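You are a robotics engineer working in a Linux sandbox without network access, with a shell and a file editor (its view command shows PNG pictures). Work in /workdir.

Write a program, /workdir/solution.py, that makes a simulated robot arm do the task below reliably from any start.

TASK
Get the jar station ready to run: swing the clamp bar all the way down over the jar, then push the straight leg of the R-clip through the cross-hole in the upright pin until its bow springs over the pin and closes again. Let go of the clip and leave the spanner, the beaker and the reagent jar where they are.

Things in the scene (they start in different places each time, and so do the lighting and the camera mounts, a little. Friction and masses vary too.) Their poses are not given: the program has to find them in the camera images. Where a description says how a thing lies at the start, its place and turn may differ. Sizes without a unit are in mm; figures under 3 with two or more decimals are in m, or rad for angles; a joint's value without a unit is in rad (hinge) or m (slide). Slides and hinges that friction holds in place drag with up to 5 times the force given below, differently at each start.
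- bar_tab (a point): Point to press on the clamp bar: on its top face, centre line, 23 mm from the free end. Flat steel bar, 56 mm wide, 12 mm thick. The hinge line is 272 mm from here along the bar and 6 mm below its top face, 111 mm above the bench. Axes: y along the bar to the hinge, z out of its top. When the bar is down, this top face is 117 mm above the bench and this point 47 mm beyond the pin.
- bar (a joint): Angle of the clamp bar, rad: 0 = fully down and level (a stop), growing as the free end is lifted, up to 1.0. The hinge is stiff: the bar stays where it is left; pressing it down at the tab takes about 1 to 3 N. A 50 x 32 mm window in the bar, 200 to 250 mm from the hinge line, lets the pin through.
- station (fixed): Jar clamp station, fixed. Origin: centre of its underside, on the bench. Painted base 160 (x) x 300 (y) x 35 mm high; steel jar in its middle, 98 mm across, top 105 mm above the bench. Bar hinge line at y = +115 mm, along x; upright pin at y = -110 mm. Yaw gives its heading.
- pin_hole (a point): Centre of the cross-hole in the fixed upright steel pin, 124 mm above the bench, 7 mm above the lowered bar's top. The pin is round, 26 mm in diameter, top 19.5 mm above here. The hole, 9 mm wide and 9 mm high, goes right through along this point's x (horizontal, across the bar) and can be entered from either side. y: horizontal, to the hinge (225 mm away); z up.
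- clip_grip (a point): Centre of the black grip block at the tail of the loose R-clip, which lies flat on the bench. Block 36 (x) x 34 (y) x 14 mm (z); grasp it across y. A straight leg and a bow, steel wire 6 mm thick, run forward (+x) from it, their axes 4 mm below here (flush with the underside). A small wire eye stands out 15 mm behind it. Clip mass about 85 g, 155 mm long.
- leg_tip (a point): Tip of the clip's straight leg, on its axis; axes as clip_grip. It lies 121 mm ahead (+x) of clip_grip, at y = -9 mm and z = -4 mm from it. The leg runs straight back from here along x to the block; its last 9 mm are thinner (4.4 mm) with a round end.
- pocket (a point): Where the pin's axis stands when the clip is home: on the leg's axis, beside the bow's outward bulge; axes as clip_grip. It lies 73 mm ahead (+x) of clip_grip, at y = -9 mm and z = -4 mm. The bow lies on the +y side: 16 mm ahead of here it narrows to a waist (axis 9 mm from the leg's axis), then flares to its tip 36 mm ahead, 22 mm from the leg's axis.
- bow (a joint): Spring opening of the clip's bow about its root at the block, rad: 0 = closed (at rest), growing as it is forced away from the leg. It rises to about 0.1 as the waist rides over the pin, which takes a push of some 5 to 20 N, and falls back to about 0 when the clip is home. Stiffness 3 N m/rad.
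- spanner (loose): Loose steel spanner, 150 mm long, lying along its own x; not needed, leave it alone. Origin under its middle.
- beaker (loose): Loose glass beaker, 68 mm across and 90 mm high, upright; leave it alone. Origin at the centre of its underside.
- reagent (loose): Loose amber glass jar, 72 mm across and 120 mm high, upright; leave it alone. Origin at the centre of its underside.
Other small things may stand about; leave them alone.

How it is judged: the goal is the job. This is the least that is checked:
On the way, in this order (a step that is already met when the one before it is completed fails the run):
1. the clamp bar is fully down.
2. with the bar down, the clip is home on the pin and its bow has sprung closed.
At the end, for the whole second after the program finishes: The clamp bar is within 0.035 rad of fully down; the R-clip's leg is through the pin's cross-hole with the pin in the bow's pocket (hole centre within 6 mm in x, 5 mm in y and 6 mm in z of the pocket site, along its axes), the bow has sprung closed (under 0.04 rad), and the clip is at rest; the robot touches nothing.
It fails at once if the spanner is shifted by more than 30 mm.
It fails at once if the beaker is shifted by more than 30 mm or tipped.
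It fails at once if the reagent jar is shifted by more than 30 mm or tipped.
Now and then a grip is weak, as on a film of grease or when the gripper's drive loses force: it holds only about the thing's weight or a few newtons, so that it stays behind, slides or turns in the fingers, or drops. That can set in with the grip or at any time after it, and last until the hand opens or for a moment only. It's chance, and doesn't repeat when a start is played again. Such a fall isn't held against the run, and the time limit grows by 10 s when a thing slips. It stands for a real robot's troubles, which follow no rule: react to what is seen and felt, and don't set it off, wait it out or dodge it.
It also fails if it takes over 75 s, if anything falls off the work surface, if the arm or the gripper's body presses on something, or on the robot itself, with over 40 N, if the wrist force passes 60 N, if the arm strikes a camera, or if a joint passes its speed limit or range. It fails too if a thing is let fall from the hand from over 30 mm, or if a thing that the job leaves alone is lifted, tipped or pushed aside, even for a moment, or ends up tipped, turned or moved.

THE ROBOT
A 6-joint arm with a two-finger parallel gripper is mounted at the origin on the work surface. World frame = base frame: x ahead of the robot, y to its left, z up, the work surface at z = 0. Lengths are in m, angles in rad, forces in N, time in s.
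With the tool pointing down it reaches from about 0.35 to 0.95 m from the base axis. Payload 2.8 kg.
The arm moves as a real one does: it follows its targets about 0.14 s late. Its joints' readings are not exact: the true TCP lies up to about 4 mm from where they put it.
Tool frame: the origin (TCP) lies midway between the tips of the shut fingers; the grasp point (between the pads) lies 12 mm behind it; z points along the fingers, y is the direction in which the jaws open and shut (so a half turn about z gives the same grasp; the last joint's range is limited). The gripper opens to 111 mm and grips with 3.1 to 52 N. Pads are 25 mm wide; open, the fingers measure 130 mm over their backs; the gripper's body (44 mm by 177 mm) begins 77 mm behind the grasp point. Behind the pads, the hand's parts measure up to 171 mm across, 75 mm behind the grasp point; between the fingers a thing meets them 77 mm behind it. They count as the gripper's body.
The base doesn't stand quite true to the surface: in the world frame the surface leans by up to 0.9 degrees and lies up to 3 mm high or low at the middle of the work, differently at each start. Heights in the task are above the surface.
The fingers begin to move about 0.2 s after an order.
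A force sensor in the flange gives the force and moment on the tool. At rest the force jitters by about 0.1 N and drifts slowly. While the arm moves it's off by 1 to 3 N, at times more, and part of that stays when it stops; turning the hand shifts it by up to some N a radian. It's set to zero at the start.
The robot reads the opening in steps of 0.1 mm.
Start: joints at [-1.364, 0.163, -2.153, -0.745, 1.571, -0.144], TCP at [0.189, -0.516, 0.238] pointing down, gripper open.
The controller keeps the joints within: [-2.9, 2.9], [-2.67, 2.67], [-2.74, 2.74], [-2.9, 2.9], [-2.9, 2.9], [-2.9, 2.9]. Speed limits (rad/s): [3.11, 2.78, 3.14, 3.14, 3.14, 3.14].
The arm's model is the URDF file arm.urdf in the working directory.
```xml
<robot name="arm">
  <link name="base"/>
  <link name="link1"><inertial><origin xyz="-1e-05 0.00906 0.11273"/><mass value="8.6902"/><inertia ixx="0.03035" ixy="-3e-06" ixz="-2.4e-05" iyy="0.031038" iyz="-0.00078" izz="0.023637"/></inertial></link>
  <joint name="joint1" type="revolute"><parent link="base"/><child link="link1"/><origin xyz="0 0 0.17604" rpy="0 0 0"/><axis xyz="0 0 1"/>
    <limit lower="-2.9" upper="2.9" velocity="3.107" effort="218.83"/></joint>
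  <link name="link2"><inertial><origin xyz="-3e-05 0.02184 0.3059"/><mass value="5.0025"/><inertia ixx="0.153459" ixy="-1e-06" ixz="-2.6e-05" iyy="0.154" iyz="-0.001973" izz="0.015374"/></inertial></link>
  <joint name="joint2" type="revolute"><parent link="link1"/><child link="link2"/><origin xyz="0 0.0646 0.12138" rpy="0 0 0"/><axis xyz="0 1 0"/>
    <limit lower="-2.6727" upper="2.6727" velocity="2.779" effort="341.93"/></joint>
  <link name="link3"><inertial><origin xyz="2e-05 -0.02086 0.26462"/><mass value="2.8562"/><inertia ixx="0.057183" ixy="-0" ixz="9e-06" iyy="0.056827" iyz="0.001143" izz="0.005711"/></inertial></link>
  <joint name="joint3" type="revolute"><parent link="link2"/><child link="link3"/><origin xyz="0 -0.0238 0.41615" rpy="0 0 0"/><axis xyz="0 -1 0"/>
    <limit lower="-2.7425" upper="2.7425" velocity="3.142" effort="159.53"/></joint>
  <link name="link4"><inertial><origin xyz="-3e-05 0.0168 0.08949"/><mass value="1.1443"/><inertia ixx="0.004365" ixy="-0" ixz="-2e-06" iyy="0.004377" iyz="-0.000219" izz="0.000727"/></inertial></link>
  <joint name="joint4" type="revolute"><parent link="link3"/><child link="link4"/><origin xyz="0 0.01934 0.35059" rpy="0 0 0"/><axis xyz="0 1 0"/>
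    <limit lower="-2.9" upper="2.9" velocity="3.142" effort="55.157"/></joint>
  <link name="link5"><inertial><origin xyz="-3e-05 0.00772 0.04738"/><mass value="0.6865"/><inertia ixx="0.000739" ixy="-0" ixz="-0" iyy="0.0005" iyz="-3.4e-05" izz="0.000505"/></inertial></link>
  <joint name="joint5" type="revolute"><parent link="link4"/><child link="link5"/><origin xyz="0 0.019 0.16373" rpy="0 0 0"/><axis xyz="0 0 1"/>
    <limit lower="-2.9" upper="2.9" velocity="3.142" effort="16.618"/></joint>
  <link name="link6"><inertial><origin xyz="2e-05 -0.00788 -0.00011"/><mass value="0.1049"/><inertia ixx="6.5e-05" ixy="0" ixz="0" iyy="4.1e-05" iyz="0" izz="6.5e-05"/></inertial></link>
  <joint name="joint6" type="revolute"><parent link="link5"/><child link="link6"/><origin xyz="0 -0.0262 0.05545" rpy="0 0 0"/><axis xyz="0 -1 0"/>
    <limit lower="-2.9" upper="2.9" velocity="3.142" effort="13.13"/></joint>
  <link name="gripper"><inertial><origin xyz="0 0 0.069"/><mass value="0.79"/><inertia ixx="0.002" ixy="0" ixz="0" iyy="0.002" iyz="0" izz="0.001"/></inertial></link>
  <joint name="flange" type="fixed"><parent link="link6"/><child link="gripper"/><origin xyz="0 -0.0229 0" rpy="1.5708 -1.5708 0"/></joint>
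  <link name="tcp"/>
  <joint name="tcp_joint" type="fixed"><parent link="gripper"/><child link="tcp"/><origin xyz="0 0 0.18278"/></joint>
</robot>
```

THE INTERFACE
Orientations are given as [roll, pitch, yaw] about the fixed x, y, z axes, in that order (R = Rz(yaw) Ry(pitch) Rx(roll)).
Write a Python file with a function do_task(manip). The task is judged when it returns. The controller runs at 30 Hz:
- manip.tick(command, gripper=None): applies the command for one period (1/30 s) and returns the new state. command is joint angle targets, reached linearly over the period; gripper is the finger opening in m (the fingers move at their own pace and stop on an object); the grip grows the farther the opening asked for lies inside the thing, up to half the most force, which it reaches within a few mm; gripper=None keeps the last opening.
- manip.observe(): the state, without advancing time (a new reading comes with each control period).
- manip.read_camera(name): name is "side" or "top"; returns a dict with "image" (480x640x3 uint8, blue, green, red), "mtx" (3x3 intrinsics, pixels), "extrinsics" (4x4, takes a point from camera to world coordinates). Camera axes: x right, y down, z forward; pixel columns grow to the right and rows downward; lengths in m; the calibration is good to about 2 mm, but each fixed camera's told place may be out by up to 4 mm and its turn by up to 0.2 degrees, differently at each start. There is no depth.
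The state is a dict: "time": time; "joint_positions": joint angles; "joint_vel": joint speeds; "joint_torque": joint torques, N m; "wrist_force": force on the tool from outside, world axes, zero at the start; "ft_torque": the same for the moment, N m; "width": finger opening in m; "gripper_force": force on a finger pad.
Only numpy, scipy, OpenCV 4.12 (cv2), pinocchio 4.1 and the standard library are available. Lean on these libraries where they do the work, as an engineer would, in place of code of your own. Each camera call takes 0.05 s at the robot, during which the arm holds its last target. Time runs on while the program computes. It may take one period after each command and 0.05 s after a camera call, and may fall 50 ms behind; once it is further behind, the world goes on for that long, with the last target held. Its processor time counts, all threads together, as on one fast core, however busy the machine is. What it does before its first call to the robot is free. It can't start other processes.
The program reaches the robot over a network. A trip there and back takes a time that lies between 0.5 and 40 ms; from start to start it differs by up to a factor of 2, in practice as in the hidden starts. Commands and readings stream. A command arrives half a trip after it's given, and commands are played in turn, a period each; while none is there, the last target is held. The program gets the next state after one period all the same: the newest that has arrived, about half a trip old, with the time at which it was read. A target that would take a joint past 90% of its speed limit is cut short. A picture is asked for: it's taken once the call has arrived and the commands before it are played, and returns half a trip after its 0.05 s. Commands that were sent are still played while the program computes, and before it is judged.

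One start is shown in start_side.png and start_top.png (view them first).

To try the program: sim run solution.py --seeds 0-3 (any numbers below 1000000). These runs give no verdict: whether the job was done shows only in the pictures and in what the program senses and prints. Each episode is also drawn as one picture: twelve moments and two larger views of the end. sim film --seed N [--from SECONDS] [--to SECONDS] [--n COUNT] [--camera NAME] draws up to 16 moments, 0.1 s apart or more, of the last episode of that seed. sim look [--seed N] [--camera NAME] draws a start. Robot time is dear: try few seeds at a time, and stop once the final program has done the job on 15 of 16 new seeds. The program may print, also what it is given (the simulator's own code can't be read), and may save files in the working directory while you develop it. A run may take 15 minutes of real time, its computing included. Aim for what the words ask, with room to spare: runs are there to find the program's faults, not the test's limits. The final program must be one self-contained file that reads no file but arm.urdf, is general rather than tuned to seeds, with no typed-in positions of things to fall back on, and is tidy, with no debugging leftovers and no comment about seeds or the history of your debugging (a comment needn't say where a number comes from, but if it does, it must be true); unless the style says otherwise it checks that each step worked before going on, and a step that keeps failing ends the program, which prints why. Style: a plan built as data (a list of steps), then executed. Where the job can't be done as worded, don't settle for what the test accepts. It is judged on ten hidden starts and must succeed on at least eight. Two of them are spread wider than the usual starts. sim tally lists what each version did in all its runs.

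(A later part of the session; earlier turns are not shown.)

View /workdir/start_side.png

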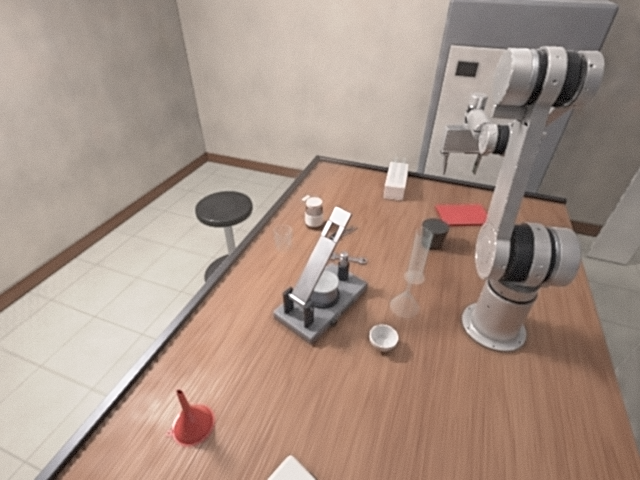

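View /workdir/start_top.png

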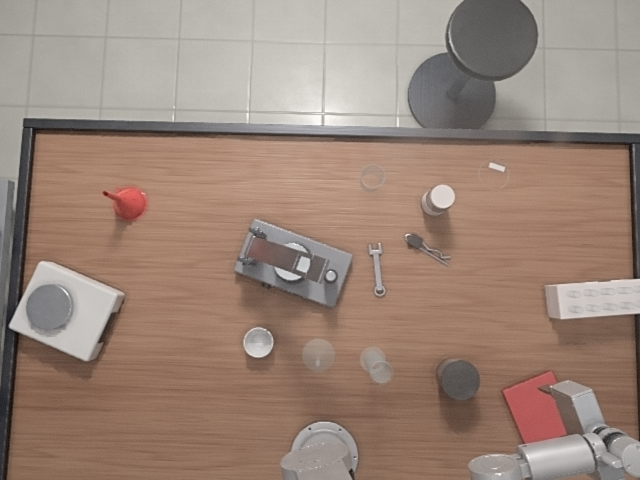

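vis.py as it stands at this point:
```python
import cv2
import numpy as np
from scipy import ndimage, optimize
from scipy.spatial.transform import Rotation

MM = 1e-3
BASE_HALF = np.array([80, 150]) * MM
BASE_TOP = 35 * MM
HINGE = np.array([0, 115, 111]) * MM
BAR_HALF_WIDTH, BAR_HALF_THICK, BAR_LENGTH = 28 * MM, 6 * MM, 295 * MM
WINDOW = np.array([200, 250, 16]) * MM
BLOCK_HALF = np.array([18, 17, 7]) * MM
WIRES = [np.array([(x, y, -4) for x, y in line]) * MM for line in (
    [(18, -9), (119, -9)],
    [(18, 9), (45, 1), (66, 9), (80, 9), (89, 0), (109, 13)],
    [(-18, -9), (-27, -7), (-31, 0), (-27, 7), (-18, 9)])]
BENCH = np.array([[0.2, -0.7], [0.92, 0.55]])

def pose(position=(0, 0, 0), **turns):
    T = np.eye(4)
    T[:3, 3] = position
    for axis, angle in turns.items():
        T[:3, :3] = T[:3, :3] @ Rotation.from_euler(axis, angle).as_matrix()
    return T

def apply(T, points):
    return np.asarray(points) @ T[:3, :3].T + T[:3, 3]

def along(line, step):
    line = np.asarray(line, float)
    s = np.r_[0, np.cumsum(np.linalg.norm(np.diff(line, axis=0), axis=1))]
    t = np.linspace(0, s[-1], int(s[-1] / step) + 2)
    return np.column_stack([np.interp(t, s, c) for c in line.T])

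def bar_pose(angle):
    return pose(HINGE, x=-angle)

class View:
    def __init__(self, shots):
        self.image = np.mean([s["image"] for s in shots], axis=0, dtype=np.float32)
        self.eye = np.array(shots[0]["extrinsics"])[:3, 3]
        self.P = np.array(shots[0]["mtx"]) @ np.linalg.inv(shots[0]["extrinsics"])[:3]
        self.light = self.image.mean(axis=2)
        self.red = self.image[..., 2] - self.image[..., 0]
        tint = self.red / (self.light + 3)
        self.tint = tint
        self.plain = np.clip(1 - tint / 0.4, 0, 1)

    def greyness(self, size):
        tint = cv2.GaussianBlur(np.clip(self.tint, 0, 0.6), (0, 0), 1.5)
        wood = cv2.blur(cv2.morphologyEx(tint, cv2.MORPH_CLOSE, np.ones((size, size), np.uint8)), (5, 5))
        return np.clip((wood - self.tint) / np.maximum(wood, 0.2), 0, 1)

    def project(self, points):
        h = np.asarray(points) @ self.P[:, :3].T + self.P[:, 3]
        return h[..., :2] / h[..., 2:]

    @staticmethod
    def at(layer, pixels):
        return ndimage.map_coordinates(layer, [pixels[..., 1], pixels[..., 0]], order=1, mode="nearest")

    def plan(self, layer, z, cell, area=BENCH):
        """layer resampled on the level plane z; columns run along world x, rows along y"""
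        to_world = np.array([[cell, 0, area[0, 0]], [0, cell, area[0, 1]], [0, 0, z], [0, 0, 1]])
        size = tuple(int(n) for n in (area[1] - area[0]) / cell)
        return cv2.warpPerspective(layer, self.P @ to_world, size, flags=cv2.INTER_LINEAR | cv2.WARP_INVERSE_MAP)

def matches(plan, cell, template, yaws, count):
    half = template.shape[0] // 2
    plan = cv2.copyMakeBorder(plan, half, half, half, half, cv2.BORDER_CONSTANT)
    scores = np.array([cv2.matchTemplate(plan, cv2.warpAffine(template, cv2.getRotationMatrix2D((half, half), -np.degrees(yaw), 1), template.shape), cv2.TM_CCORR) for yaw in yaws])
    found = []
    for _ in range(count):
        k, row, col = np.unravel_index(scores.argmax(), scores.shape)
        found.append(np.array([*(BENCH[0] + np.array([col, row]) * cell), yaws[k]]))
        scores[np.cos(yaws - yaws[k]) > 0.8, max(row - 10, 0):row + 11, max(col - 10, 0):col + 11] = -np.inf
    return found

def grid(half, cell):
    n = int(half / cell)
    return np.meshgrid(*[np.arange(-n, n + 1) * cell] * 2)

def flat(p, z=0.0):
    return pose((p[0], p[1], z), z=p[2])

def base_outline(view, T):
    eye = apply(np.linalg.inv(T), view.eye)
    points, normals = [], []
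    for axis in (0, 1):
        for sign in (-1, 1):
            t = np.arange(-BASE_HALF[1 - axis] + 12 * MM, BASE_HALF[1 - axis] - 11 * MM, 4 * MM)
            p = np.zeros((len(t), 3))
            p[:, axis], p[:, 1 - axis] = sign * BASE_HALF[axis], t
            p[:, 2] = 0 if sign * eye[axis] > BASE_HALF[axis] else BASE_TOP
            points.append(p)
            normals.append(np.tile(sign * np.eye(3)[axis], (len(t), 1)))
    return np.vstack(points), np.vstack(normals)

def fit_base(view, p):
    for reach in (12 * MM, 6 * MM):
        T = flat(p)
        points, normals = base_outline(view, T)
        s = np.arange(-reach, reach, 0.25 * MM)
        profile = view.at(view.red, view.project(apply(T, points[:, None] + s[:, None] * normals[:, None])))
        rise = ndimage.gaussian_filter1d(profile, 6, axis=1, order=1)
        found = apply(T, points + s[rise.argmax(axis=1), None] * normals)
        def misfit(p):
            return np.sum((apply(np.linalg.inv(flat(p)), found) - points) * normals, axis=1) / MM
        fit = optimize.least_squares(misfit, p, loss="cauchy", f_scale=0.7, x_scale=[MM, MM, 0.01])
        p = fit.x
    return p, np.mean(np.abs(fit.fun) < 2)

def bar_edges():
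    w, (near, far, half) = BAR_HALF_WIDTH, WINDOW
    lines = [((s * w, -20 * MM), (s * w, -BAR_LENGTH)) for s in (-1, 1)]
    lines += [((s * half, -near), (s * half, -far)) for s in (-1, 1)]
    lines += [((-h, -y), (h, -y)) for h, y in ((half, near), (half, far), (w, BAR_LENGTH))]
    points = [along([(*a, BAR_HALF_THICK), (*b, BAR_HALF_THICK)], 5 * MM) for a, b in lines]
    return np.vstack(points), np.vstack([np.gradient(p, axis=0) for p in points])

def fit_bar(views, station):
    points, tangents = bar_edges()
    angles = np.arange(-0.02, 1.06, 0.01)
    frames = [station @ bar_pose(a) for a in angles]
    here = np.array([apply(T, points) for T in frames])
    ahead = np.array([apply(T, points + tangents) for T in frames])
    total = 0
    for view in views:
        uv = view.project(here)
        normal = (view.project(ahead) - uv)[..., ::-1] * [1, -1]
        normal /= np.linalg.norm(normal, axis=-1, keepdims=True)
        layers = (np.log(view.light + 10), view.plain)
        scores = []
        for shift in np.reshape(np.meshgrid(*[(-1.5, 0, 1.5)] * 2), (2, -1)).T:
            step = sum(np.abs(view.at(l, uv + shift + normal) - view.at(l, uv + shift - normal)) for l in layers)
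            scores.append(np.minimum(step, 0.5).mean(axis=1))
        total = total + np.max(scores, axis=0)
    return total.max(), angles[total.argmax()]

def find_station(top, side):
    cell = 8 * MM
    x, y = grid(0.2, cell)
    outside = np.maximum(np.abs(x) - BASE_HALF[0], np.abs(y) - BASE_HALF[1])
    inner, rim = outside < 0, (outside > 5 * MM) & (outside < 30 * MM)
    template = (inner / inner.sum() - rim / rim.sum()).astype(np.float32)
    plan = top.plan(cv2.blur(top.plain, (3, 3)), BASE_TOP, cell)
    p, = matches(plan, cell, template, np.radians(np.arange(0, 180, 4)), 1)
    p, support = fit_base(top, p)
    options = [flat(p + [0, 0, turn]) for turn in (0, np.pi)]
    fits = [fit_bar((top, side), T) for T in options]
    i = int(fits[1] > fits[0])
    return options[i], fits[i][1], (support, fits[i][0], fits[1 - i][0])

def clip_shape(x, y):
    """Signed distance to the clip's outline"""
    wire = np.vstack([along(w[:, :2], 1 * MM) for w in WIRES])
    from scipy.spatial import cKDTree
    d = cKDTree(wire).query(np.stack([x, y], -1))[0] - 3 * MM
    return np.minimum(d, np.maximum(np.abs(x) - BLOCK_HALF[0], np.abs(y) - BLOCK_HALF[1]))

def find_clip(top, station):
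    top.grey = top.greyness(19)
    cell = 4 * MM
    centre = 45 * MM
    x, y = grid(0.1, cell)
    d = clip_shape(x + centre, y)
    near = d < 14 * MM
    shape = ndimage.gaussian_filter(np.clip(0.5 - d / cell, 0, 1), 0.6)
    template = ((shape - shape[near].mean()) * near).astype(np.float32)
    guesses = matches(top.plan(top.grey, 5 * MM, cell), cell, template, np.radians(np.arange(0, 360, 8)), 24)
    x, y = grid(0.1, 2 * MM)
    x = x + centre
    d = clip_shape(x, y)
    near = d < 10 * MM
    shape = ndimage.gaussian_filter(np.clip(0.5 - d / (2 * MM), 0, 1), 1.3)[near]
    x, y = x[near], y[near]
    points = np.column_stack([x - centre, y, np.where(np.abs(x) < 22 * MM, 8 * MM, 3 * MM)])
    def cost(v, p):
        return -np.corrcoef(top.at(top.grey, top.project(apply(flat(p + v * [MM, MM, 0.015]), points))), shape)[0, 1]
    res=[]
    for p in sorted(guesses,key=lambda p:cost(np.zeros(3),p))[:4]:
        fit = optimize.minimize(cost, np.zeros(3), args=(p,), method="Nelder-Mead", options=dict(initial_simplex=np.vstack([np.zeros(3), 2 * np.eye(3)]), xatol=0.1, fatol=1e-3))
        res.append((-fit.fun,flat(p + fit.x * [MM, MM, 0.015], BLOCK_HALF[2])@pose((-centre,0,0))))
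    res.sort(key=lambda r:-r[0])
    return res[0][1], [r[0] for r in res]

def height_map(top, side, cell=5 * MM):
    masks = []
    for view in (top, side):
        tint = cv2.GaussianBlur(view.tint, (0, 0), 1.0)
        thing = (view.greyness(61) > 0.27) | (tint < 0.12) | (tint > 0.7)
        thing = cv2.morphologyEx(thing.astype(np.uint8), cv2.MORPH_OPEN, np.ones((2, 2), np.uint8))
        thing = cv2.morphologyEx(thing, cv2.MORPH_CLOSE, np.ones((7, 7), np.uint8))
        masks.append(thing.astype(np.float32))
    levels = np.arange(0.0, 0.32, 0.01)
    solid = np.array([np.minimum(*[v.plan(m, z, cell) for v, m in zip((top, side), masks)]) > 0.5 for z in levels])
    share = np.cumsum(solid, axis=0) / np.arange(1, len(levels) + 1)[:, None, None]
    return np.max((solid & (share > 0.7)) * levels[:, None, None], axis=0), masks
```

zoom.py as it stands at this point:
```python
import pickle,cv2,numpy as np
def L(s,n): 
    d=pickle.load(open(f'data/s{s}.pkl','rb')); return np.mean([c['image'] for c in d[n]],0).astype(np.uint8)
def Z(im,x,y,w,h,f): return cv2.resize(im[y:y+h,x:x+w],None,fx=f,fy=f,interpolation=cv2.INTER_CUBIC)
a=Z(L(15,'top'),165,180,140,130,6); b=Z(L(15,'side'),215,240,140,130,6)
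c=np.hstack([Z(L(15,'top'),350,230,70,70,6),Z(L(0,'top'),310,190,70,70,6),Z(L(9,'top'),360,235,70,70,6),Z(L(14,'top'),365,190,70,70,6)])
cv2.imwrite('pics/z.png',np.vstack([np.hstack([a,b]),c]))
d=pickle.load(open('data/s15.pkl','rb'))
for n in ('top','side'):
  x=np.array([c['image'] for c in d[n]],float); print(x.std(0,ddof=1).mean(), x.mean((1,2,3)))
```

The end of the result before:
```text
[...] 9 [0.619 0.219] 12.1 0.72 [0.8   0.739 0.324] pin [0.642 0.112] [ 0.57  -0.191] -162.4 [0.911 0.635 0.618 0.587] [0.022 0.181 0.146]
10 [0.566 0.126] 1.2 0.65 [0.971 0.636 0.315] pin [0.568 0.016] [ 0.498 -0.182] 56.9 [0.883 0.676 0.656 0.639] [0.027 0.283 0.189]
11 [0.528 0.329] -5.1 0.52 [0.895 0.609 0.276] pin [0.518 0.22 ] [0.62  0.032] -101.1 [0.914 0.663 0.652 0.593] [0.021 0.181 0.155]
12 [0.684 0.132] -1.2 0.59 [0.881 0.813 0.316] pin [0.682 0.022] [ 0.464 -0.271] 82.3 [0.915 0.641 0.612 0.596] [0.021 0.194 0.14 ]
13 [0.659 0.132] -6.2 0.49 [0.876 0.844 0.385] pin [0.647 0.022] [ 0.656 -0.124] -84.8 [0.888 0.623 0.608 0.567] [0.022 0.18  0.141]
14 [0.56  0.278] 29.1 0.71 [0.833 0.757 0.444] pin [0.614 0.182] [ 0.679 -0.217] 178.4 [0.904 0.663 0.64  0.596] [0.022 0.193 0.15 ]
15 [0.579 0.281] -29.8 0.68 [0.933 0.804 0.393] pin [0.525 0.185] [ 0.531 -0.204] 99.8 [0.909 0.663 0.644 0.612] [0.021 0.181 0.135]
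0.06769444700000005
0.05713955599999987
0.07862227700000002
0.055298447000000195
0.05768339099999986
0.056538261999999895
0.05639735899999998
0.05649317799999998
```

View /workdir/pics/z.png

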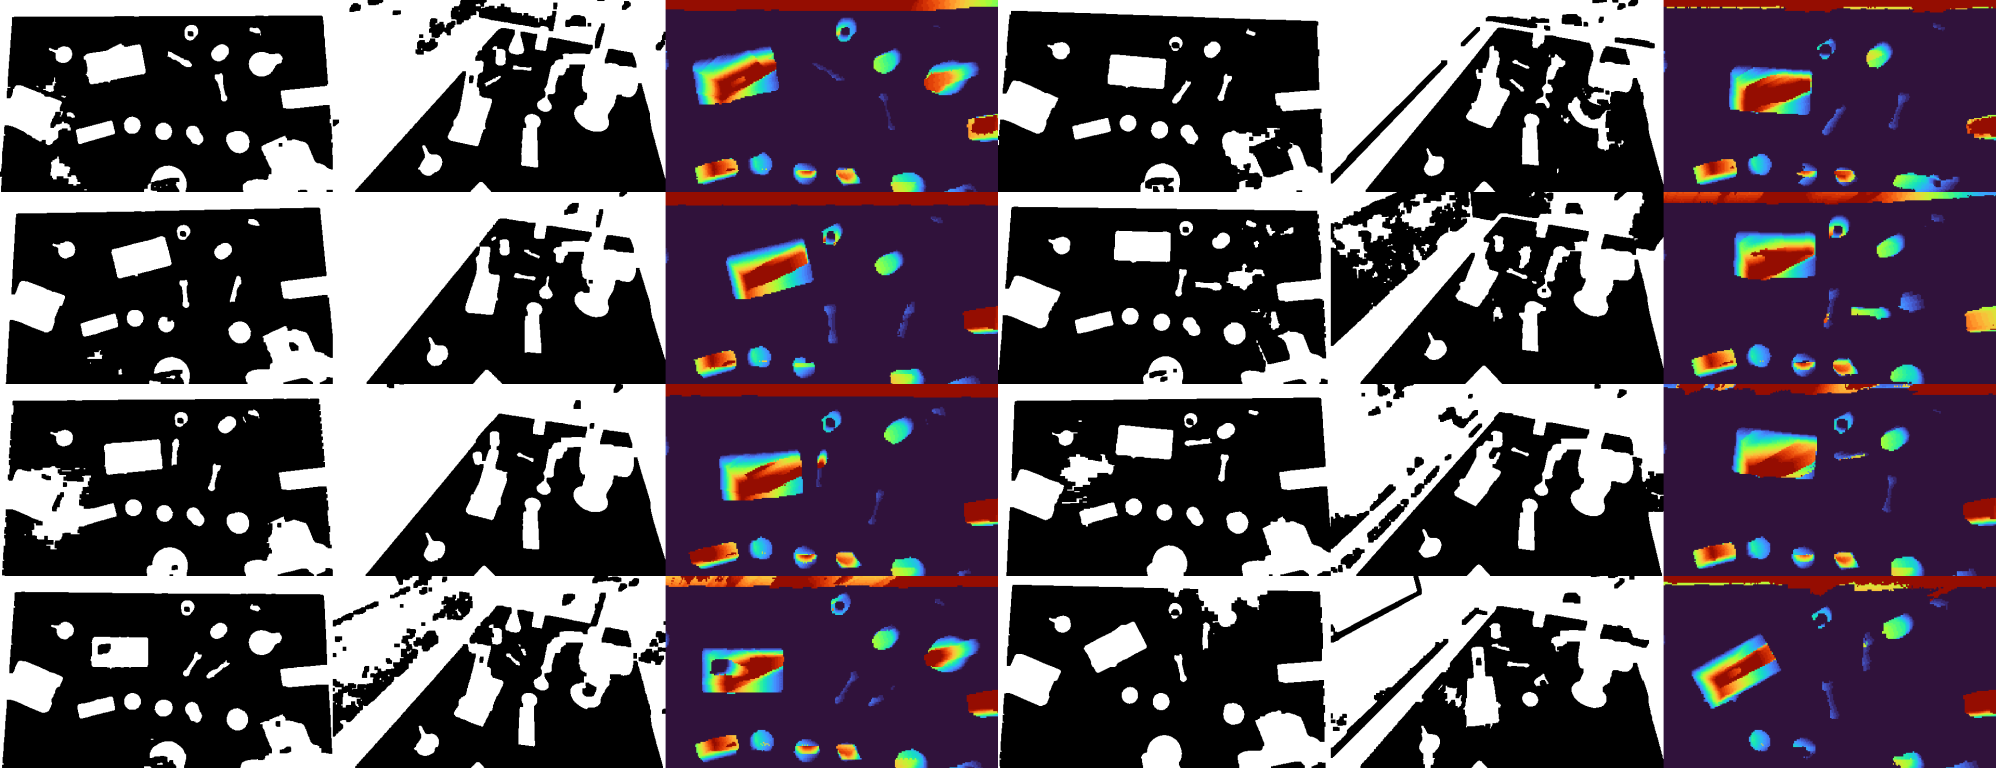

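```bash
cd /workdir; cat > tz.py <<'E'
import pickle,time
from vis import *
import pinocchio as pin
d=pickle.load(open(f'data/s3.pkl','rb'))
top,side=View(d['top']),View(d['side'])
m=pin.buildModelFromUrdf('arm.urdf');D=m.createData();pin.framesForwardKinematics(m,D,d['s']['joint_positions'])
out=[]
for v,(x,y,w,h,f) in ((top,(280,320,120,100,7)),(side,(370,210,120,100,7)),(top,(460,360,180,120,4.667)),(side,(420,60,180,120,4.667))):
    im=cv2.resize(v.image[y:y+h,x:x+w],(840,int(h*f)),interpolation=cv2.INTER_CUBIC).clip(0,255).astype(np.uint8)
    def dot(p,c,r=3):
        u=(v.project(np.array(p))-[x,y]+.5)*f; cv2.circle(im,(int(u[0]),int(u[1])),r,c,1)
    for z in np.arange(0,.26,.05): dot((.285,-.135,z),(0,255,0)); dot((.305,.01,z),(0,255,0))
    for j in range(3,7):
        p=D.oMi[j].translation; dot(p,(0,0,255)); dist=(v.P@np.r_[p,1])[2]; dot(p,(0,0,255),int(.05*(465 if v is top else 362)/dist*f))
    dot(D.oMf[m.getFrameId('tcp')].translation,(255,0,0))
    out.append(im)
cv2.imwrite('pics/z.png',np.vstack([np.hstack(out[:2]),np.hstack(out[2:])]))
print(D.oMf[m.getFrameId('tcp')])
E
python3 tz.py
```

View /workdir/pics/z.png

```text
  R =
    0.343643      -0.9391 -0.000324061
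   -0.939099    -0.343643   0.00158979
 -0.00160433 -0.000241995    -0.999999
  p =  0.188913 -0.516057  0.237836
```

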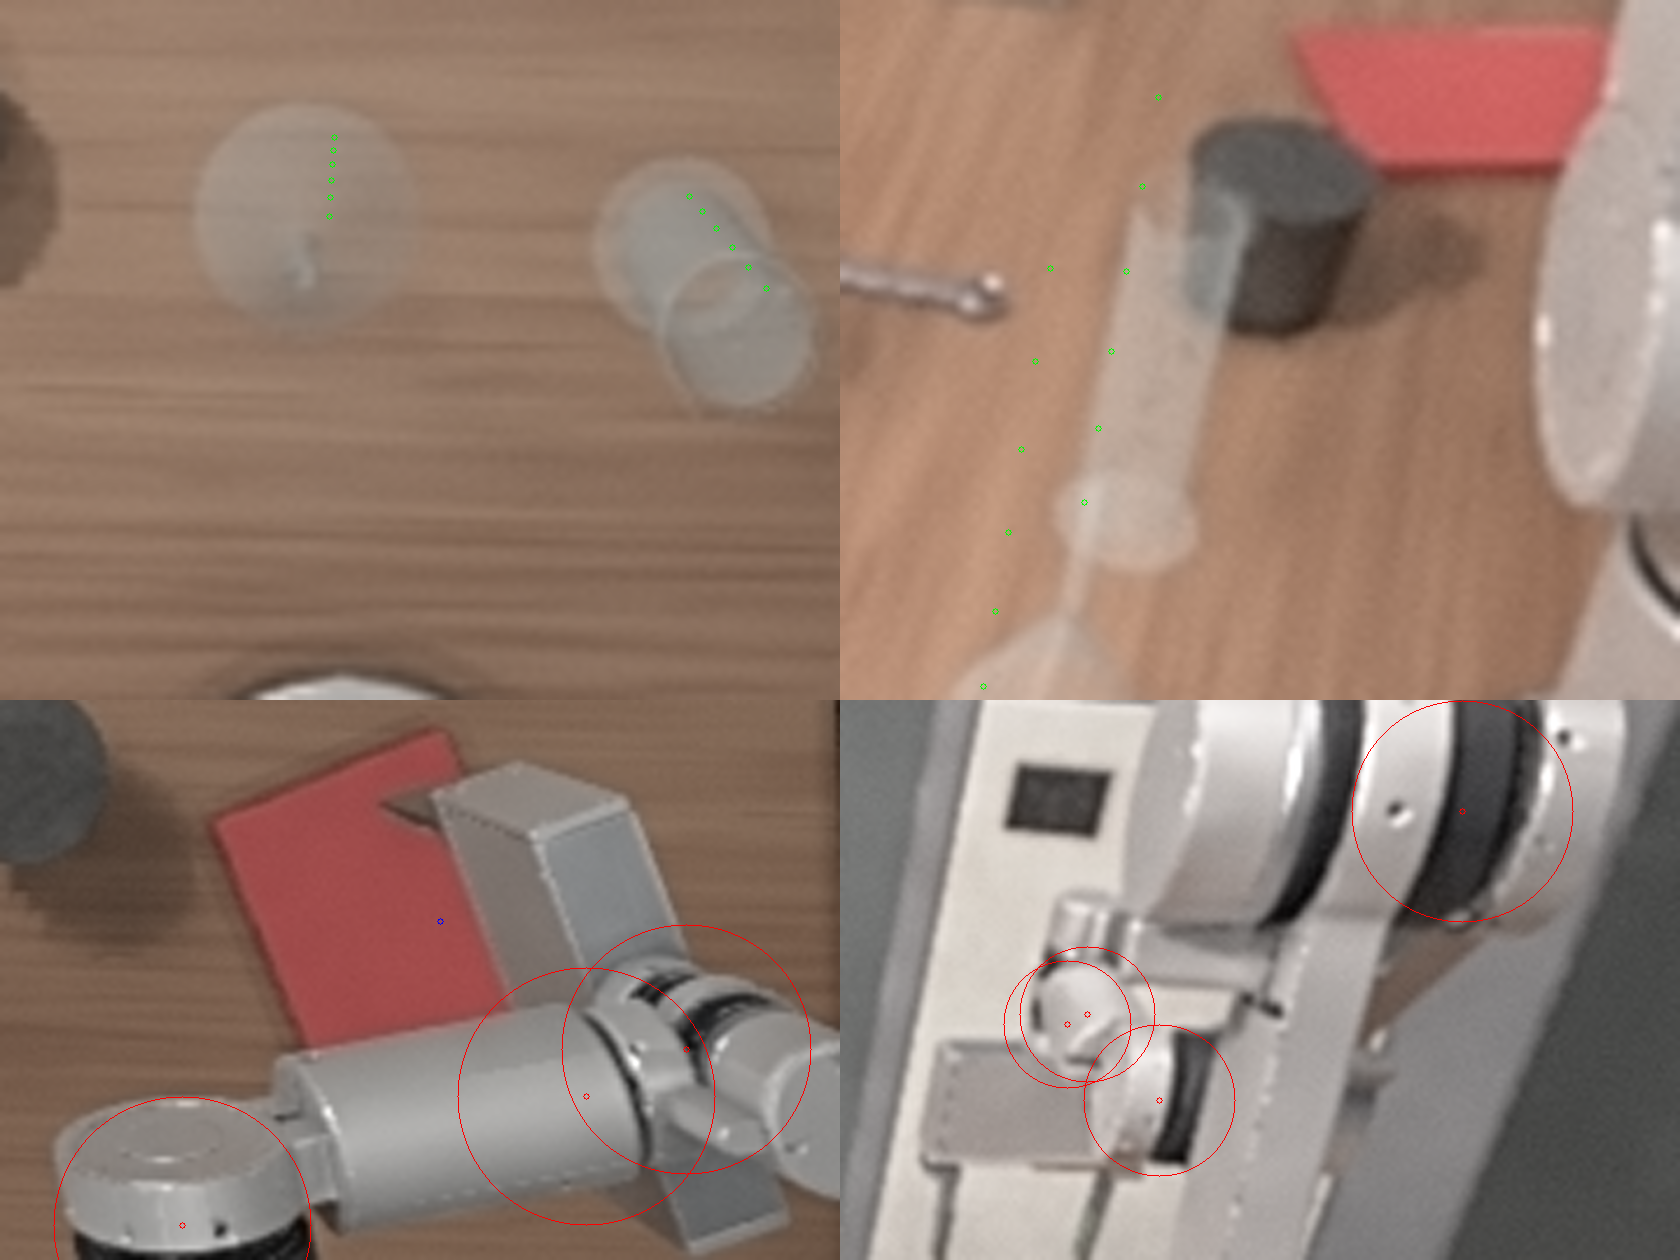

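```bash
cd /workdir; cat > p1.py <<'E'
"""Swing the clamp bar down, then lock it with the R-clip.

The cameras give the station, the clip and the obstacles to within some mm. That is too coarse
for the cross-hole, so the pin is then located by touching it with the held clip's own leg.
"""
from collections import namedtuple

import cv2
import numpy as np
import pinocchio as pin
from scipy import ndimage, optimize, spatial

MM = 1e-3
PERIOD = 1 / 30
X, Y, Z = np.eye(3)

# Station, in its own frame.
BASE_HALF = np.array([80, 150]) * MM
BASE_TOP = 35 * MM
HINGE = np.array([0, 115, 111]) * MM
HOLE = np.array([0, -110, 124]) * MM
PIN_RADIUS = 13 * MM
PIN_ABOVE_HOLE = 19.5 * MM
BAR_HALF_WIDTH, BAR_HALF_THICK, BAR_LENGTH = 28 * MM, 6 * MM, 295 * MM
BAR_TOP = HINGE[2] + BAR_HALF_THICK
WINDOW = np.array([200, 250, 16]) * MM  # near and far end from the hinge, half width
PRESS_RADIUS = 270 * MM

# Clip, in the frame of its grip block.
BLOCK_HALF = np.array([18, 17, 7]) * MM
LEG_TIP = np.array([121, -9, -4]) * MM
POCKET = np.array([73, -9, -4]) * MM
WIRE_RADIUS = 3 * MM
WIRES = [np.array([(x, y, -4) for x, y in line]) * MM for line in (
    [(18, -9), (119, -9)],
    [(18, 9), (45, 1), (66, 9), (80, 9), (89, 0), (109, 13)],
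    [(-18, -9), (-27, -7), (-31, 0), (-27, 7), (-18, 9)])]

# Robot.
JOINT_LIMITS = np.array([2.9, 2.67, 2.74, 2.9, 2.9, 2.9]) - 0.06
JOINT_SPEED = 1.6
PAD_HALF_WIDTH = 12.5 * MM
SEARCH_AREA = np.array([[0.16, -0.7], [0.92, 0.6]])  # the part of the bench within reach


class StepFailed(Exception):
    """A step's check did not pass."""


# ---------------------------------------------------------------- geometry

def pose(position=(0, 0, 0), **turns):
    """A 4x4 pose: a position, then turns about its own axes in the order given."""
    T = np.eye(4)
    T[:3, 3] = position
    for axis, angle in turns.items():
        T[:3, :3] = T[:3, :3] @ pin.utils.rotate(axis, float(angle))
    return T


def flat(p, z=0.0):
    """The level pose at x, y, yaw = p."""
    return pose((p[0], p[1], z), z=p[2])


def shifted(T, offset):
    """T moved by an offset in world axes."""
    return pose(offset) @ T


def apply(T, points):
    return np.asarray(points) @ T[:3, :3].T + T[:3, 3]


def inverse(T):
    return np.linalg.inv(T)


def along(line, step):
    """Evenly spaced points on a polyline."""
    line = np.asarray(line, float)
    s = np.r_[0, np.cumsum(np.linalg.norm(np.diff(line, axis=0), axis=1))]
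    t = np.linspace(0, s[-1], int(s[-1] / step) + 2)
    return np.column_stack([np.interp(t, s, c) for c in line.T])


def grid(half, cell):
    n = int(half / cell)
    return np.meshgrid(*[np.arange(-n, n + 1) * cell] * 2)


def bar_pose(angle):
    """The bar's frame, on the hinge line, in the station's frame."""
    return pose(HINGE, x=-angle)


# ---------------------------------------------------------------- vision

class View:
    """One camera's picture. The bench is wood, so things show by their lack of its tint."""

    def __init__(self, shots):
        image = np.mean([s["image"] for s in shots], axis=0, dtype=np.float32)
        self.eye = np.array(shots[0]["extrinsics"])[:3, 3]
        self.P = np.array(shots[0]["mtx"]) @ inverse(shots[0]["extrinsics"])[:3]
        self.light = (image[..., 0] + image[..., 1] + image[..., 2]) / 3
        self.red = image[..., 2] - image[..., 0]
        self.tint = self.red / (self.light + 3)
        self.plain = np.clip(1 - self.tint / 0.4, 0, 1)

    def greyness(self, size):
        """0 on wood and 1 on grey things narrower than size pixels, whatever the glare."""
        tint = cv2.GaussianBlur(np.clip(self.tint, 0, 0.6), (0, 0), 1.5)
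        wood = cv2.blur(cv2.morphologyEx(tint, cv2.MORPH_CLOSE, np.ones((size, size), np.uint8)), (5, 5))
        return np.clip((wood - self.tint) / np.maximum(wood, 0.2), 0, 1)

    def project(self, points):
        h = np.asarray(points) @ self.P[:, :3].T + self.P[:, 3]
        return h[..., :2] / h[..., 2:]

    def plan(self, layer, z, cell):
        """A layer resampled on the level plane z; columns run along world x, rows along y."""
        (x, y), size = SEARCH_AREA[0], (SEARCH_AREA[1] - SEARCH_AREA[0]) / cell
        to_world = np.array([[cell, 0, x], [0, cell, y], [0, 0, z], [0, 0, 1]])
        return cv2.warpPerspective(layer, self.P @ to_world, (int(size[0]), int(size[1])),
                                   flags=cv2.INTER_LINEAR | cv2.WARP_INVERSE_MAP)


def sample(layer, pixels):
    return ndimage.map_coordinates(layer, [pixels[..., 1], pixels[..., 0]], order=1, mode="nearest")


def matches(plan, cell, template, yaws, count):
    """The best distinct x, y, yaw of a square template on a plan."""
    half = template.shape[0] // 2
    plan = cv2.copyMakeBorder(plan, half, half, half, half, cv2.BORDER_CONSTANT)
    turned = [cv2.warpAffine(template.astype(np.float32), cv2.getRotationMatrix2D((half, half), -np.degrees(yaw), 1),
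                             template.shape) for yaw in yaws]
    scores = np.array([cv2.matchTemplate(plan, t, cv2.TM_CCORR) for t in turned])
    found = []
    for _ in range(count):
        k, row, col = np.unravel_index(scores.argmax(), scores.shape)
        found.append(np.array([*(SEARCH_AREA[0] + np.array([col, row]) * cell), yaws[k]]))
        scores[np.cos(yaws - yaws[k]) > 0.8, max(row - 10, 0):row + 11, max(col - 10, 0):col + 11] = -np.inf
    return found


def base_outline(view, station):
    """Points on the base's silhouette and their outward normals, in the station's frame."""
    eye = apply(inverse(station), view.eye)
    points, normals = [], []
    for axis in (0, 1):
        t = np.arange(12 * MM - BASE_HALF[1 - axis], BASE_HALF[1 - axis] - 11 * MM, 4 * MM)
        for sign in (-1, 1):
            p = np.zeros((len(t), 3))
            p[:, axis], p[:, 1 - axis] = sign * BASE_HALF[axis], t
            p[:, 2] = 0 if sign * eye[axis] > BASE_HALF[axis] else BASE_TOP
            points.append(p)
            normals.append(np.tile(sign * np.eye(3)[axis], (len(t), 1)))
    return np.vstack(points), np.vstack(normals)


def fit_base(view, p):
    """Refine the base's x, y, yaw on its edges; also gives the share of the outline that fits."""
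    for reach in (12 * MM, 6 * MM):
        points, normals = base_outline(view, flat(p))
        s = np.arange(-reach, reach, 0.25 * MM)
        profiles = sample(view.red, view.project(apply(flat(p), points[:, None] + s[:, None] * normals[:, None])))
        rise = ndimage.gaussian_filter1d(profiles, 6, axis=1, order=1)
        edge = apply(flat(p), points + s[rise.argmax(axis=1), None] * normals)
        fit = optimize.least_squares(lambda v: np.sum((apply(inverse(flat(v)), edge) - points) * normals, axis=1) / MM,
                                     p, loss="cauchy", f_scale=0.7, x_scale=[MM, MM, 0.01])
        p = fit.x
    return p, np.mean(np.abs(fit.fun) < 2)


def fit_bar(views, station):
    """The edge contrast and the angle at which the bar's outline best fits the pictures."""
    width, (near, far, half) = BAR_HALF_WIDTH, WINDOW
    lines = [((s * w, -a), (s * w, -b)) for s in (-1, 1) for w, a, b in ((width, 20 * MM, BAR_LENGTH), (half, near, far))]
    lines += [((-w, -y), (w, -y)) for w, y in ((half, near), (half, far), (width, BAR_LENGTH))]
    edges = [along([(*a, BAR_HALF_THICK), (*b, BAR_HALF_THICK)], 5 * MM) for a, b in lines]
    points, tangents = np.vstack(edges), np.vstack([np.gradient(e, axis=0) for e in edges])
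    angles = np.arange(-0.02, 1.06, 0.01)
    frames = [station @ bar_pose(a) for a in angles]
    total = 0
    for view in views:
        pixels = view.project([apply(T, points) for T in frames])
        normal = (view.project([apply(T, points + tangents) for T in frames]) - pixels)[..., ::-1] * [1, -1]
        normal /= np.linalg.norm(normal, axis=-1, keepdims=True)
        layers = (np.log(view.light + 10), view.plain)
        scores = []
        for shift in np.reshape(grid(1.5, 1.5), (2, -1)).T:  # allows for the calibration error
            step = sum(np.abs(sample(l, pixels + shift + normal) - sample(l, pixels + shift - normal)) for l in layers)
            scores.append(np.minimum(step, 0.5).mean(axis=1))
        total = total + np.max(scores, axis=0)
    return total.max(), angles[total.argmax()]


def find_station(top, side):
    """The station's pose and the bar's angle."""
    cell = 8 * MM
    x, y = grid(0.2, cell)
    outside = np.maximum(np.abs(x) - BASE_HALF[0], np.abs(y) - BASE_HALF[1])
    inner, rim = outside < 0, (outside > 5 * MM) & (outside < 30 * MM)
    plan = top.plan(cv2.blur(top.plain, (3, 3)), BASE_TOP, cell)
    guesses = matches(plan, cell, inner / inner.sum() - rim / rim.sum(), np.radians(np.arange(0, 180, 4)), 3)
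    p, support = max((fit_base(top, guess) for guess in guesses), key=lambda fit: fit[1])
    if support < 0.5:
        raise StepFailed("the station is not to be seen")
    headings = [flat(p + [0, 0, turn]) for turn in (0, np.pi)]
    (_, angle), station = max(((fit_bar((top, side), T), T) for T in headings), key=lambda fit: fit[0])
    return station, angle


def clip_distance(x, y):
    """Signed distance to the clip's outline, in its plane."""
    wire = spatial.cKDTree(np.vstack([along(w[:, :2], MM) for w in WIRES]))
    return np.minimum(wire.query(np.stack([x, y], -1))[0] - WIRE_RADIUS,
                      np.maximum(np.abs(x) - BLOCK_HALF[0], np.abs(y) - BLOCK_HALF[1]))


def find_clip(top):
    """The pose of the clip lying on the bench."""
    grey, middle = top.greyness(19), 45 * MM

    def silhouette(cell, border, blur):
        x, y = grid(0.1, cell)
        distance = clip_distance(x + middle, y)
        return x, y, ndimage.gaussian_filter(np.clip(0.5 - distance / cell, 0, 1), blur / cell), distance < border

    cell = 4 * MM
    _, _, shape, near = silhouette(cell, 14 * MM, 2.4 * MM)
    guesses = matches(top.plan(grey, 5 * MM, cell), cell, (shape - shape[near].mean()) * near,
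                      np.radians(np.arange(0, 360, 8)), 24)
    x, y, shape, near = silhouette(2 * MM, 10 * MM, 2.6 * MM)
    points = np.column_stack([x[near], y[near], np.where(np.abs(x[near] + middle) < 22 * MM, 8 * MM, 3 * MM)])

    def cost(p):
        seen = sample(grey, top.project(apply(flat(p), points)))
        return -np.corrcoef(seen, shape[near])[0, 1] if seen.std() > 0 else 0.0

    steps = np.vstack([np.zeros(3), np.diag([2 * MM, 2 * MM, 0.03])])
    fit = min((optimize.minimize(cost, p, method="Nelder-Mead", options=dict(initial_simplex=p + steps, xatol=3e-4))
               for p in sorted(guesses, key=cost)[:4]), key=lambda fit: fit.fun)
    if -fit.fun < 0.75:
        raise StepFailed("the clip is not to be seen lying on the bench")
    return flat(fit.x, BLOCK_HALF[2]) @ pose(-middle * X)


def find_obstacles(top, side, station):
    """Points filling what stands on the bench: the two views' hull, and the closed station."""
    cell, levels = 6 * MM, np.arange(0, 0.23, 0.01)
    masks = []
    for view in (top, side):
        tint = cv2.GaussianBlur(view.tint, (0, 0), 1)
        thing = ((view.greyness(61) > 0.27) | (tint < 0.12) | (tint > 0.7)).astype(np.uint8)
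        thing = cv2.morphologyEx(thing, cv2.MORPH_OPEN, np.ones((2, 2), np.uint8))
        masks.append(cv2.morphologyEx(thing, cv2.MORPH_CLOSE, np.ones((7, 7), np.uint8)))
    filled = ndimage.binary_fill_holes(masks[0][1:-1, 1:-1] & 0)
    solid = np.array([top.plan(masks[0], z, cell) & side.plan(masks[1], z, cell) for z in levels]) > 0
    standing = solid & (np.cumsum(solid, axis=0) > 0.7 * np.arange(1, len(levels) + 1)[:, None, None])
    height = np.max(standing * levels[:, None, None], axis=0)
    footprint = top.plan(masks[0], 0, cell)
    wide = cv2.morphologyEx(ndimage.binary_fill_holes(footprint).astype(np.uint8), cv2.MORPH_OPEN,
                            cv2.getStructuringElement(cv2.MORPH_ELLIPSE, (9, 9)))
    wide = cv2.dilate(wide, np.ones((3, 3), np.uint8)) > 0
    # Slim things are tools lying flat. Glass shows poorly, so wide things count as a beaker's height at least.
    height = np.where(wide, np.where(height > 0.03, np.maximum(height, 0.09), height), np.minimum(height, 0.01))
    rows, cols = np.indices(height.shape)
    xy = SEARCH_AREA[0] + np.stack([cols, rows], -1) * cell
    x, y = np.abs(apply(inverse(station), np.dstack([xy, height]))[..., :2] - [0, 0]).transpose(2, 0, 1)
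    local_y = apply(inverse(station), np.dstack([xy, height]))[..., 1]
    height[(x < BASE_HALF[0] + 35 * MM) & (y < BASE_HALF[1] + 35 * MM)] = 0
    height[(x < BASE_HALF[0]) & (y < BASE_HALF[1])] = BASE_TOP + 5 * MM
    height[(x < BAR_HALF_WIDTH) & (np.abs(local_y - HINGE[1] + BAR_LENGTH / 2) < BAR_LENGTH / 2)] = BAR_TOP + 3 * MM
    height[np.hypot(x, local_y - HOLE[1]) < PIN_RADIUS] = HOLE[2] + PIN_ABOVE_HOLE
    k, rows, cols = np.nonzero(levels[1:, None, None] <= height + 1e-6)
    return np.column_stack([xy[rows, cols], levels[1:][k]])


# ---------------------------------------------------------------- arm

class Kinematics:
    def __init__(self):
        self.model = pin.buildModelFromUrdf("arm.urdf")
        self.data = self.model.createData()
        self.tcp = self.model.getFrameId("tcp")

    def forward(self, q):
        pin.framesForwardKinematics(self.model, self.data, np.asarray(q, float))
        return self.data.oMf[self.tcp].homogeneous.copy()

    def follow(self, T, q):
        """The joints next to q that put the tool at T, or None."""
        for _ in range(40):
            error = pin.log6(pin.SE3(inverse(self.forward(q)) @ T)).vector
            if np.abs(error).max() < 1e-6:
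                return q
            J = pin.computeFrameJacobian(self.model, self.data, q, self.tcp, pin.LOCAL)
            step = np.linalg.solve(J.T @ J + 1e-6 * np.eye(6), J.T @ error)
            q = q + step / max(1, np.abs(step).max() / 0.4)
        return None

    def solve(self, T):
        """The elbow-up joints within the limits that put the tool at T, or None."""
        heading = np.arctan2(T[1, 3], T[0, 3])
        q = np.array([heading, 0.3, -1.9, np.pi / 2 - 2.2, np.pi / 2, 0])
        turn = self.forward(q)[:3, :3].T @ T[:3, 1]
        q[5] = np.arctan2(-turn[0], turn[1])
        q = self.follow(T, q)
        if q is None:
            return None
        q[5] = (q[5] + np.pi) % (2 * np.pi) - np.pi
        return q if np.all(np.abs(q) < JOINT_LIMITS) and q[2] < -0.3 else None

    def clearance(self, q, opening, points):
        """The least distance from the points to boxes around the fingers, the hand and the wrist."""
        tool = self.forward(q)
        wrist = self.data.oMi[4].homogeneous
        finger = (PAD_HALF_WIDTH / MM, opening / 2 / MM + 10)
        boxes = [(tool, (0, 0, -15), (*finger, 15), 0),
                 (tool, (0, 0, -58), (finger[0] + 2, finger[1] + 12, 30), 0),
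                 (tool, (0, 0, -135), (23, 89, 48), 0),
                 (wrist, (0, 19, 110), (0, 0, 110), 40),
                 (wrist, (0, -15, 0), (10, 25, 10), 40)]
        gaps = [np.linalg.norm(np.maximum(np.abs(apply(inverse(T), points) / MM - centre) - half, 0), axis=1) - radius
                for T, centre, half, radius in boxes]
        return np.min(gaps, axis=0) * MM


def smooth(t):
    return t ** 3 * (10 - 15 * t + 6 * t * t)


class Arm:
    """Streams joint targets and keeps the latest readings."""

    def __init__(self, manip):
        self.manip = manip
        self.kin = Kinematics()
        self.state = manip.observe()
        self.q = np.array(self.state["joint_positions"])

    target = property(lambda self: self.kin.forward(self.q))
    tool = property(lambda self: self.kin.forward(self.state["joint_positions"]))
    force = property(lambda self: np.array(self.state["wrist_force"]))
    width = property(lambda self: self.state["width"])

    def tick(self, q, gripper=None):
        self.q = q
        self.state = self.manip.tick(q, gripper)

    def step_to(self, T):
        q = self.kin.follow(T, self.q)
        if q is None or np.any(np.abs(q) > JOINT_LIMITS + 0.04):
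            raise StepFailed("the path leaves the arm's reach")
        self.tick(q)

    def wait(self, seconds, gripper=None):
        """Hold still; gives the mean force of the last few readings."""
        forces = []
        for _ in range(max(1, round(seconds / PERIOD))):
            self.tick(self.q, gripper)
            forces.append(self.force)
        return np.mean(forces[-3:], axis=0)

    def look(self, name, shots=2):
        return View([self.manip.read_camera(name) for _ in range(shots)])

    def swing(self, T, speed=JOINT_SPEED):
        """A joint-space move through free space."""
        start, goal = self.q, self.kin.solve(T)
        if goal is None:
            raise StepFailed("the pose is out of reach")
        travel = np.max(np.abs(goal - start) * [1.4, 1.4, 1.4, 1, 1, 0.8])
        ticks = int(max(1.9 * travel / speed, np.sqrt(travel), 0.3) / PERIOD)
        for i in range(1, ticks + 1):
            self.tick(start + smooth(i / ticks) * (goal - start))

    def trace(self, path, seconds, limit=25):
        """Follow path(0..1), backing off if the force changes by more than the limit."""
        ticks, rest, passed = max(2, int(seconds / PERIOD)), self.force, []
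        for i in range(1, ticks + 1):
            self.step_to(path(smooth(i / ticks)))
            passed.append(self.q)
            if np.linalg.norm(self.force - rest) > limit:
                for q in passed[:-10:-1]:
                    self.tick(q)
                raise StepFailed("something is in the way")

    def move(self, T, speed=0.25, limit=25):
        """A straight move at the given mean speed."""
        start = self.target
        offset, turn = T[:3, 3] - start[:3, 3], pin.log3(T[:3, :3] @ start[:3, :3].T)
        length = np.linalg.norm(offset) + 0.2 * np.linalg.norm(turn)

        def path(s):
            P = shifted(start, s * offset)
            P[:3, :3] = pin.exp3(s * turn) @ start[:3, :3]
            return P

        self.trace(path, max(length / speed, 2.2 * np.sqrt(length), 0.2), limit)

    def touch(self, direction, distance, threshold, speed):
        """Creep until the opposing force rises by the threshold; gives the tool's pose at contact, or None."""
        rest = self.wait(0.3)
        start, trail = self.target, []
        for travelled in np.arange(0, distance, speed * PERIOD):
            self.step_to(shifted(start, travelled * direction))
            trail.append((self.tool, (rest - self.force) @ direction))
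            if trail[-1][1] > threshold:
                contact = self.tool
                self.step_to(shifted(start, ((contact - start)[:3, 3] @ direction - 0.5 * MM) * direction))
                return contact
        return None
E
cat > p2.py <<'E'


# ---------------------------------------------------------------- the job

Grasp = namedtuple("Grasp", "hold opening seat")

def hold_pose(tilt, turn):
    height = 1.5 * MM + PAD_HALF_WIDTH * abs(np.sin(tilt)) - BLOCK_HALF[2]
    return pose((-15 * MM * np.sin(tilt), 0, height), y=tilt, x=np.pi, z=turn)

def choose_grasp(kin, clip, station, obstacles):
    local = apply(inverse(clip), obstacles)
    obstacles = obstacles[(clip_distance(local[:, 0], local[:, 1]) > 12 * MM) | (obstacles[:, 2] > 15 * MM)]
    def crowding(T, opening):
        q = kin.solve(T)
        if q is None:
            return np.inf
        near = obstacles[np.linalg.norm(obstacles - T[:3, 3], axis=1) < 0.4]
        gaps = kin.clearance(q, opening, near)
        reach = np.hypot(*kin.data.oMi[4].translation[:2])
        return np.sum(np.maximum(1 - gaps / (20 * MM), 0) ** 2) + (max(0.2 - reach, reach - 0.66, 0) / 0.02) ** 2
    options = []
    for tilt in np.radians([0, 10, -10, 20, -20, 30, -30, 40, -40]):
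        for turn in (0, np.pi):
            hold = hold_pose(tilt, turn)
            pick, opening = min((crowding(clip @ hold, o) + c, o) for o, c in ((66 * MM, 0), (54 * MM, 1)))
            for side in (0, np.pi):
                seat = station @ pose(HOLE, z=side) @ pose(-POCKET)
                put = max(crowding(seat @ pose(-back * X) @ hold, 34 * MM) for back in (0, 80 * MM))
                options.append((pick + put + (tilt / 0.2) ** 2 + 0.3 * (seat[:3,0]@seat[:3,3]>0), pick, put, np.degrees(tilt), side, Grasp(hold, opening, seat)))
    best = min(options, key=lambda o: o[0])
    print('grasp', np.round(best[:5],2), best[5].opening, 'vertical', np.round([o[1] for o in options[:4:2]],1))
    return best[-1]

def do_task(manip):
    arm = Arm(manip)
    note = getattr(manip, 'note', print)
    top, side = arm.look("top"), arm.look("side")
    station, angle = find_station(top, side)
    clip = find_clip(top)
    obstacles = find_obstacles(top, side, station)
    hold, opening, seat = choose_grasp(arm.kin, clip, station, obstacles)
    arm.wait(0.03, 0.0)
    note('bar')
    def press(a, turn):
        return station @ pose(apply(bar_pose(a), (0, -PRESS_RADIUS, BAR_HALF_THICK)), x=np.pi, z=turn)
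    a0 = angle + 0.12
    turn = min((0, np.pi), key=lambda t: abs(q[5]) if (q := arm.kin.solve(press(a0, t))) is not None else 9)
    high = press(a0, turn); high[2, 3] = max(high[2, 3] + 0.04, 0.33)
    arm.move(shifted(arm.target, 0.08 * Z))
    arm.swing(high)
    arm.move(press(a0, turn))
    note('arc')
    arm.trace(lambda s: press(a0 + s * (0.045 - a0), turn), 2.2, 35)
    note('t_bar')
    c = arm.touch(-Z, 0.03, 12, 0.006); print('bar', (c[2, 3] - BAR_TOP) / MM)
    dz = c[2, 3] - BAR_TOP
    arm.wait(0.3)
    note('up')
    arm.move(shifted(arm.target, 0.09 * Z))
    arm.wait(0.03, opening)
    T = clip @ hold
    arm.swing(shifted(T, 0.2 * Z))
    arm.move(shifted(T, (dz + 0.012) * Z))
    note('t_bench')
    c = arm.touch(-Z, 0.03, 4, 0.006); print('bench', (c[2, 3] - T[2, 3]) / MM + 1.5)
    arm.wait(0.3)
    T[2, 3] = c[2, 3] + 1.5 * MM
    arm.move(T)
    note('close')
    arm.wait(1.2, 0.02); print('width', arm.width, arm.state['gripper_force'])
    note('lift')
    arm.move(shifted(T, 0.2 * Z))
    seat = shifted(seat, dz * Z)
    def at(x, y, z):
        "leg tip relative to the hole"
        return seat @ pose(POCKET - LEG_TIP + np.array([x, y, z]) * MM) @ hold
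    note('carry')
    arm.swing(at(-20, 0, 75))
    arm.wait(0.2); arm.look('side'); arm.look('top')
    arm.move(at(14, 0, 31))
    ex, ey, ez = seat[:3, :3].T
    note('t_top')
    c = arm.touch(-ez, 0.02, 1.5, 0.005); d = (c - at(14, 0, 22.5))[:3, 3] @ ez; print('top', d / MM)
    arm.wait(0.3)
    seat = shifted(seat, d * ez)
    note('m')
    arm.move(at(14, 0, 28)); arm.move(at(18, 32, 28)); arm.move(at(18, 32, 10))
    note('t_side')
    c = arm.touch(-ey, 0.035, 1.5, 0.006); d = (c - at(18, 16, 10))[:3, 3] @ ey; print('side', d / MM)
    arm.wait(0.3)
    seat = shifted(seat, d * ey)
    note('m')
    arm.move(at(18, 21, 10)); arm.move(at(-30, 21, 11)); arm.move(at(-30, 0, 11))
    note('t_front')
    c = arm.touch(ex, 0.035, 2, 0.006); d = (c - at(-13, 0, 11))[:3, 3] @ ex; print('front', d / MM)
    arm.wait(0.3)
    seat = shifted(seat, d * ex)
    note('m')
    arm.move(at(-18, 0, 11)); arm.move(at(-18, 0, 0))
    note('insert')
    rest = arm.wait(0.3)
    for x in np.arange(-18, 48, 0.4):
        arm.step_to(at(x, 0, 0))
        if np.linalg.norm(arm.force - rest) > (6 if x < 8 else 28):
            print('blocked', x); arm.step_to(at(x - 2, 0, 0)); break
    arm.wait(0.5)
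    note('release')
    arm.wait(0.8, 0.06)
    arm.move(shifted(arm.target, 0.1 * Z))
    arm.wait(0.2); arm.look('side'); arm.look('top')
    print('station', station[:2,3], 'ex', ex)
E
cat > wrap.py <<'E'


import pickle as _pk, os as _os
_inner = do_task
class _M:
    def __init__(s, m): s.m=m; s.log=[]; s.notes=[]; s.pics=[]
    def tick(s, q, gripper=None):
        st=s.m.tick(q, gripper); s.log.append((np.array(q), gripper, st)); return st
    def observe(s): return s.m.observe()
    def read_camera(s, n):
        r=s.m.read_camera(n); s.pics.append((n,len(s.log),r)); return r
    def note(s, t): s.notes.append((len(s.log), t))
def do_task(manip):
    m=_M(manip)
    try: _inner(m)
    finally:
        key='%d'%int(abs(m.pics[0][2]['extrinsics'][0,3])*1e7)
        _pk.dump((m.log,m.notes,m.pics), open('/workdir/logs/k%s.pkl'%key,'wb')); print('KEY',key)
E
cat > run.sh <<'E'
#!/bin/bash
# usage: run.sh program seeds
sim run $1 --seeds $2 > out.txt; cat out.txt
awk '/^seed/{s=$2; sub(":","",s)} /KEY/{print s,$2}' out.txt | while read s k; do mv logs/k$k.pkl logs/s$s.pkl; done
E
chmod +x run.sh; mkdir -p logs; cat p1.py p2.py > v1.py; cat v1.py wrap.py > dev.py
cat > tg.py <<'E'
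import pickle,time
from v1 import *
kin=Kinematics()
for s in range(16):
    d=pickle.load(open(f'data/s{s}.pkl','rb')); t0=time.process_time()
    top,side=View(d['top'][:2]),View(d['side'][:2])
    S,a=find_station(top,side); C=find_clip(top); t1=time.process_time(); O=find_obstacles(top,side,S); t2=time.process_time()
    print(s,len(O),end=' '); choose_grasp(kin,C,S,O); print('    ',np.diff([t0,t1,t2,time.process_time()]).round(2))
E
python3 tg.py
```

```text
0 40461 grasp [0.   0.   0.   0.   3.14] 0.066 vertical [0. 0.]
     [0.74 0.05 0.52]
1 32593 grasp [0.03 0.   0.03 0.   3.14] 0.066 vertical [0. 0.]
     [0.46 0.05 0.55]
2 36251 grasp [0.   0.   0.   0.   3.14] 0.066 vertical [0. 0.]
     [0.45 0.05 0.53]
3 46902 grasp [0.   0.   0.   0.   3.14] 0.066 vertical [0. 0.]
     [0.39 0.05 0.64]
4 34379 grasp [0.   0.   0.   0.   3.14] 0.066 vertical [0. 0.]
     [0.39 0.05 0.57]
5 34648 grasp [  0.76   0.     0.   -10.     3.14] 0.066 vertical [inf 2.3]
     [0.43 0.05 0.39]
6 40401 grasp [ 3.35  0.    0.   20.    0.  ] 0.066 vertical [1276.9 1276.9]
     [0.38 0.05 0.47]
7 31187 grasp [0.   0.   0.   0.   3.14] 0.066 vertical [0. 0.]
     [0.41 0.05 0.63]
8 30299 grasp [ 4.24  0.9   0.   20.    0.  ] 0.066 vertical [79.8  inf]
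     [0.39 0.05 0.39]
9 38229 grasp [0.01 0.01 0.   0.   3.14] 0.066 vertical [0. 0.]
     [0.48 0.05 0.57]
10 37379 grasp [ 8.3   1.45  0.   30.    3.14] 0.066 vertical [831.8 831.7]
     [0.39 0.05 0.56]
11 31492 grasp [0.   0.   0.   0.   3.14] 0.066 vertical [0. 0.]
     [0.38 0.05 0.53]
12 32912 grasp [  8.92   0.2    5.67 -20.     3.14] 0.066 vertical [503.7 503.7]
     [0.38 0.05 0.51]
13 32535 grasp [0.   0.   0.   0.   3.14] 0.066 vertical [0. 0.]
     [0.38 0.05 0.48]
14 33678 grasp [ 3.46  0.41  0.   20.    3.14] 0.066 vertical [89.9 89.9]
     [0.42 0.05 0.56]
15 25878 grasp [  0.76   0.     0.   -10.     3.14] 0.066 vertical [19.7 19.7]
     [0.39 0.05 0.57]
```

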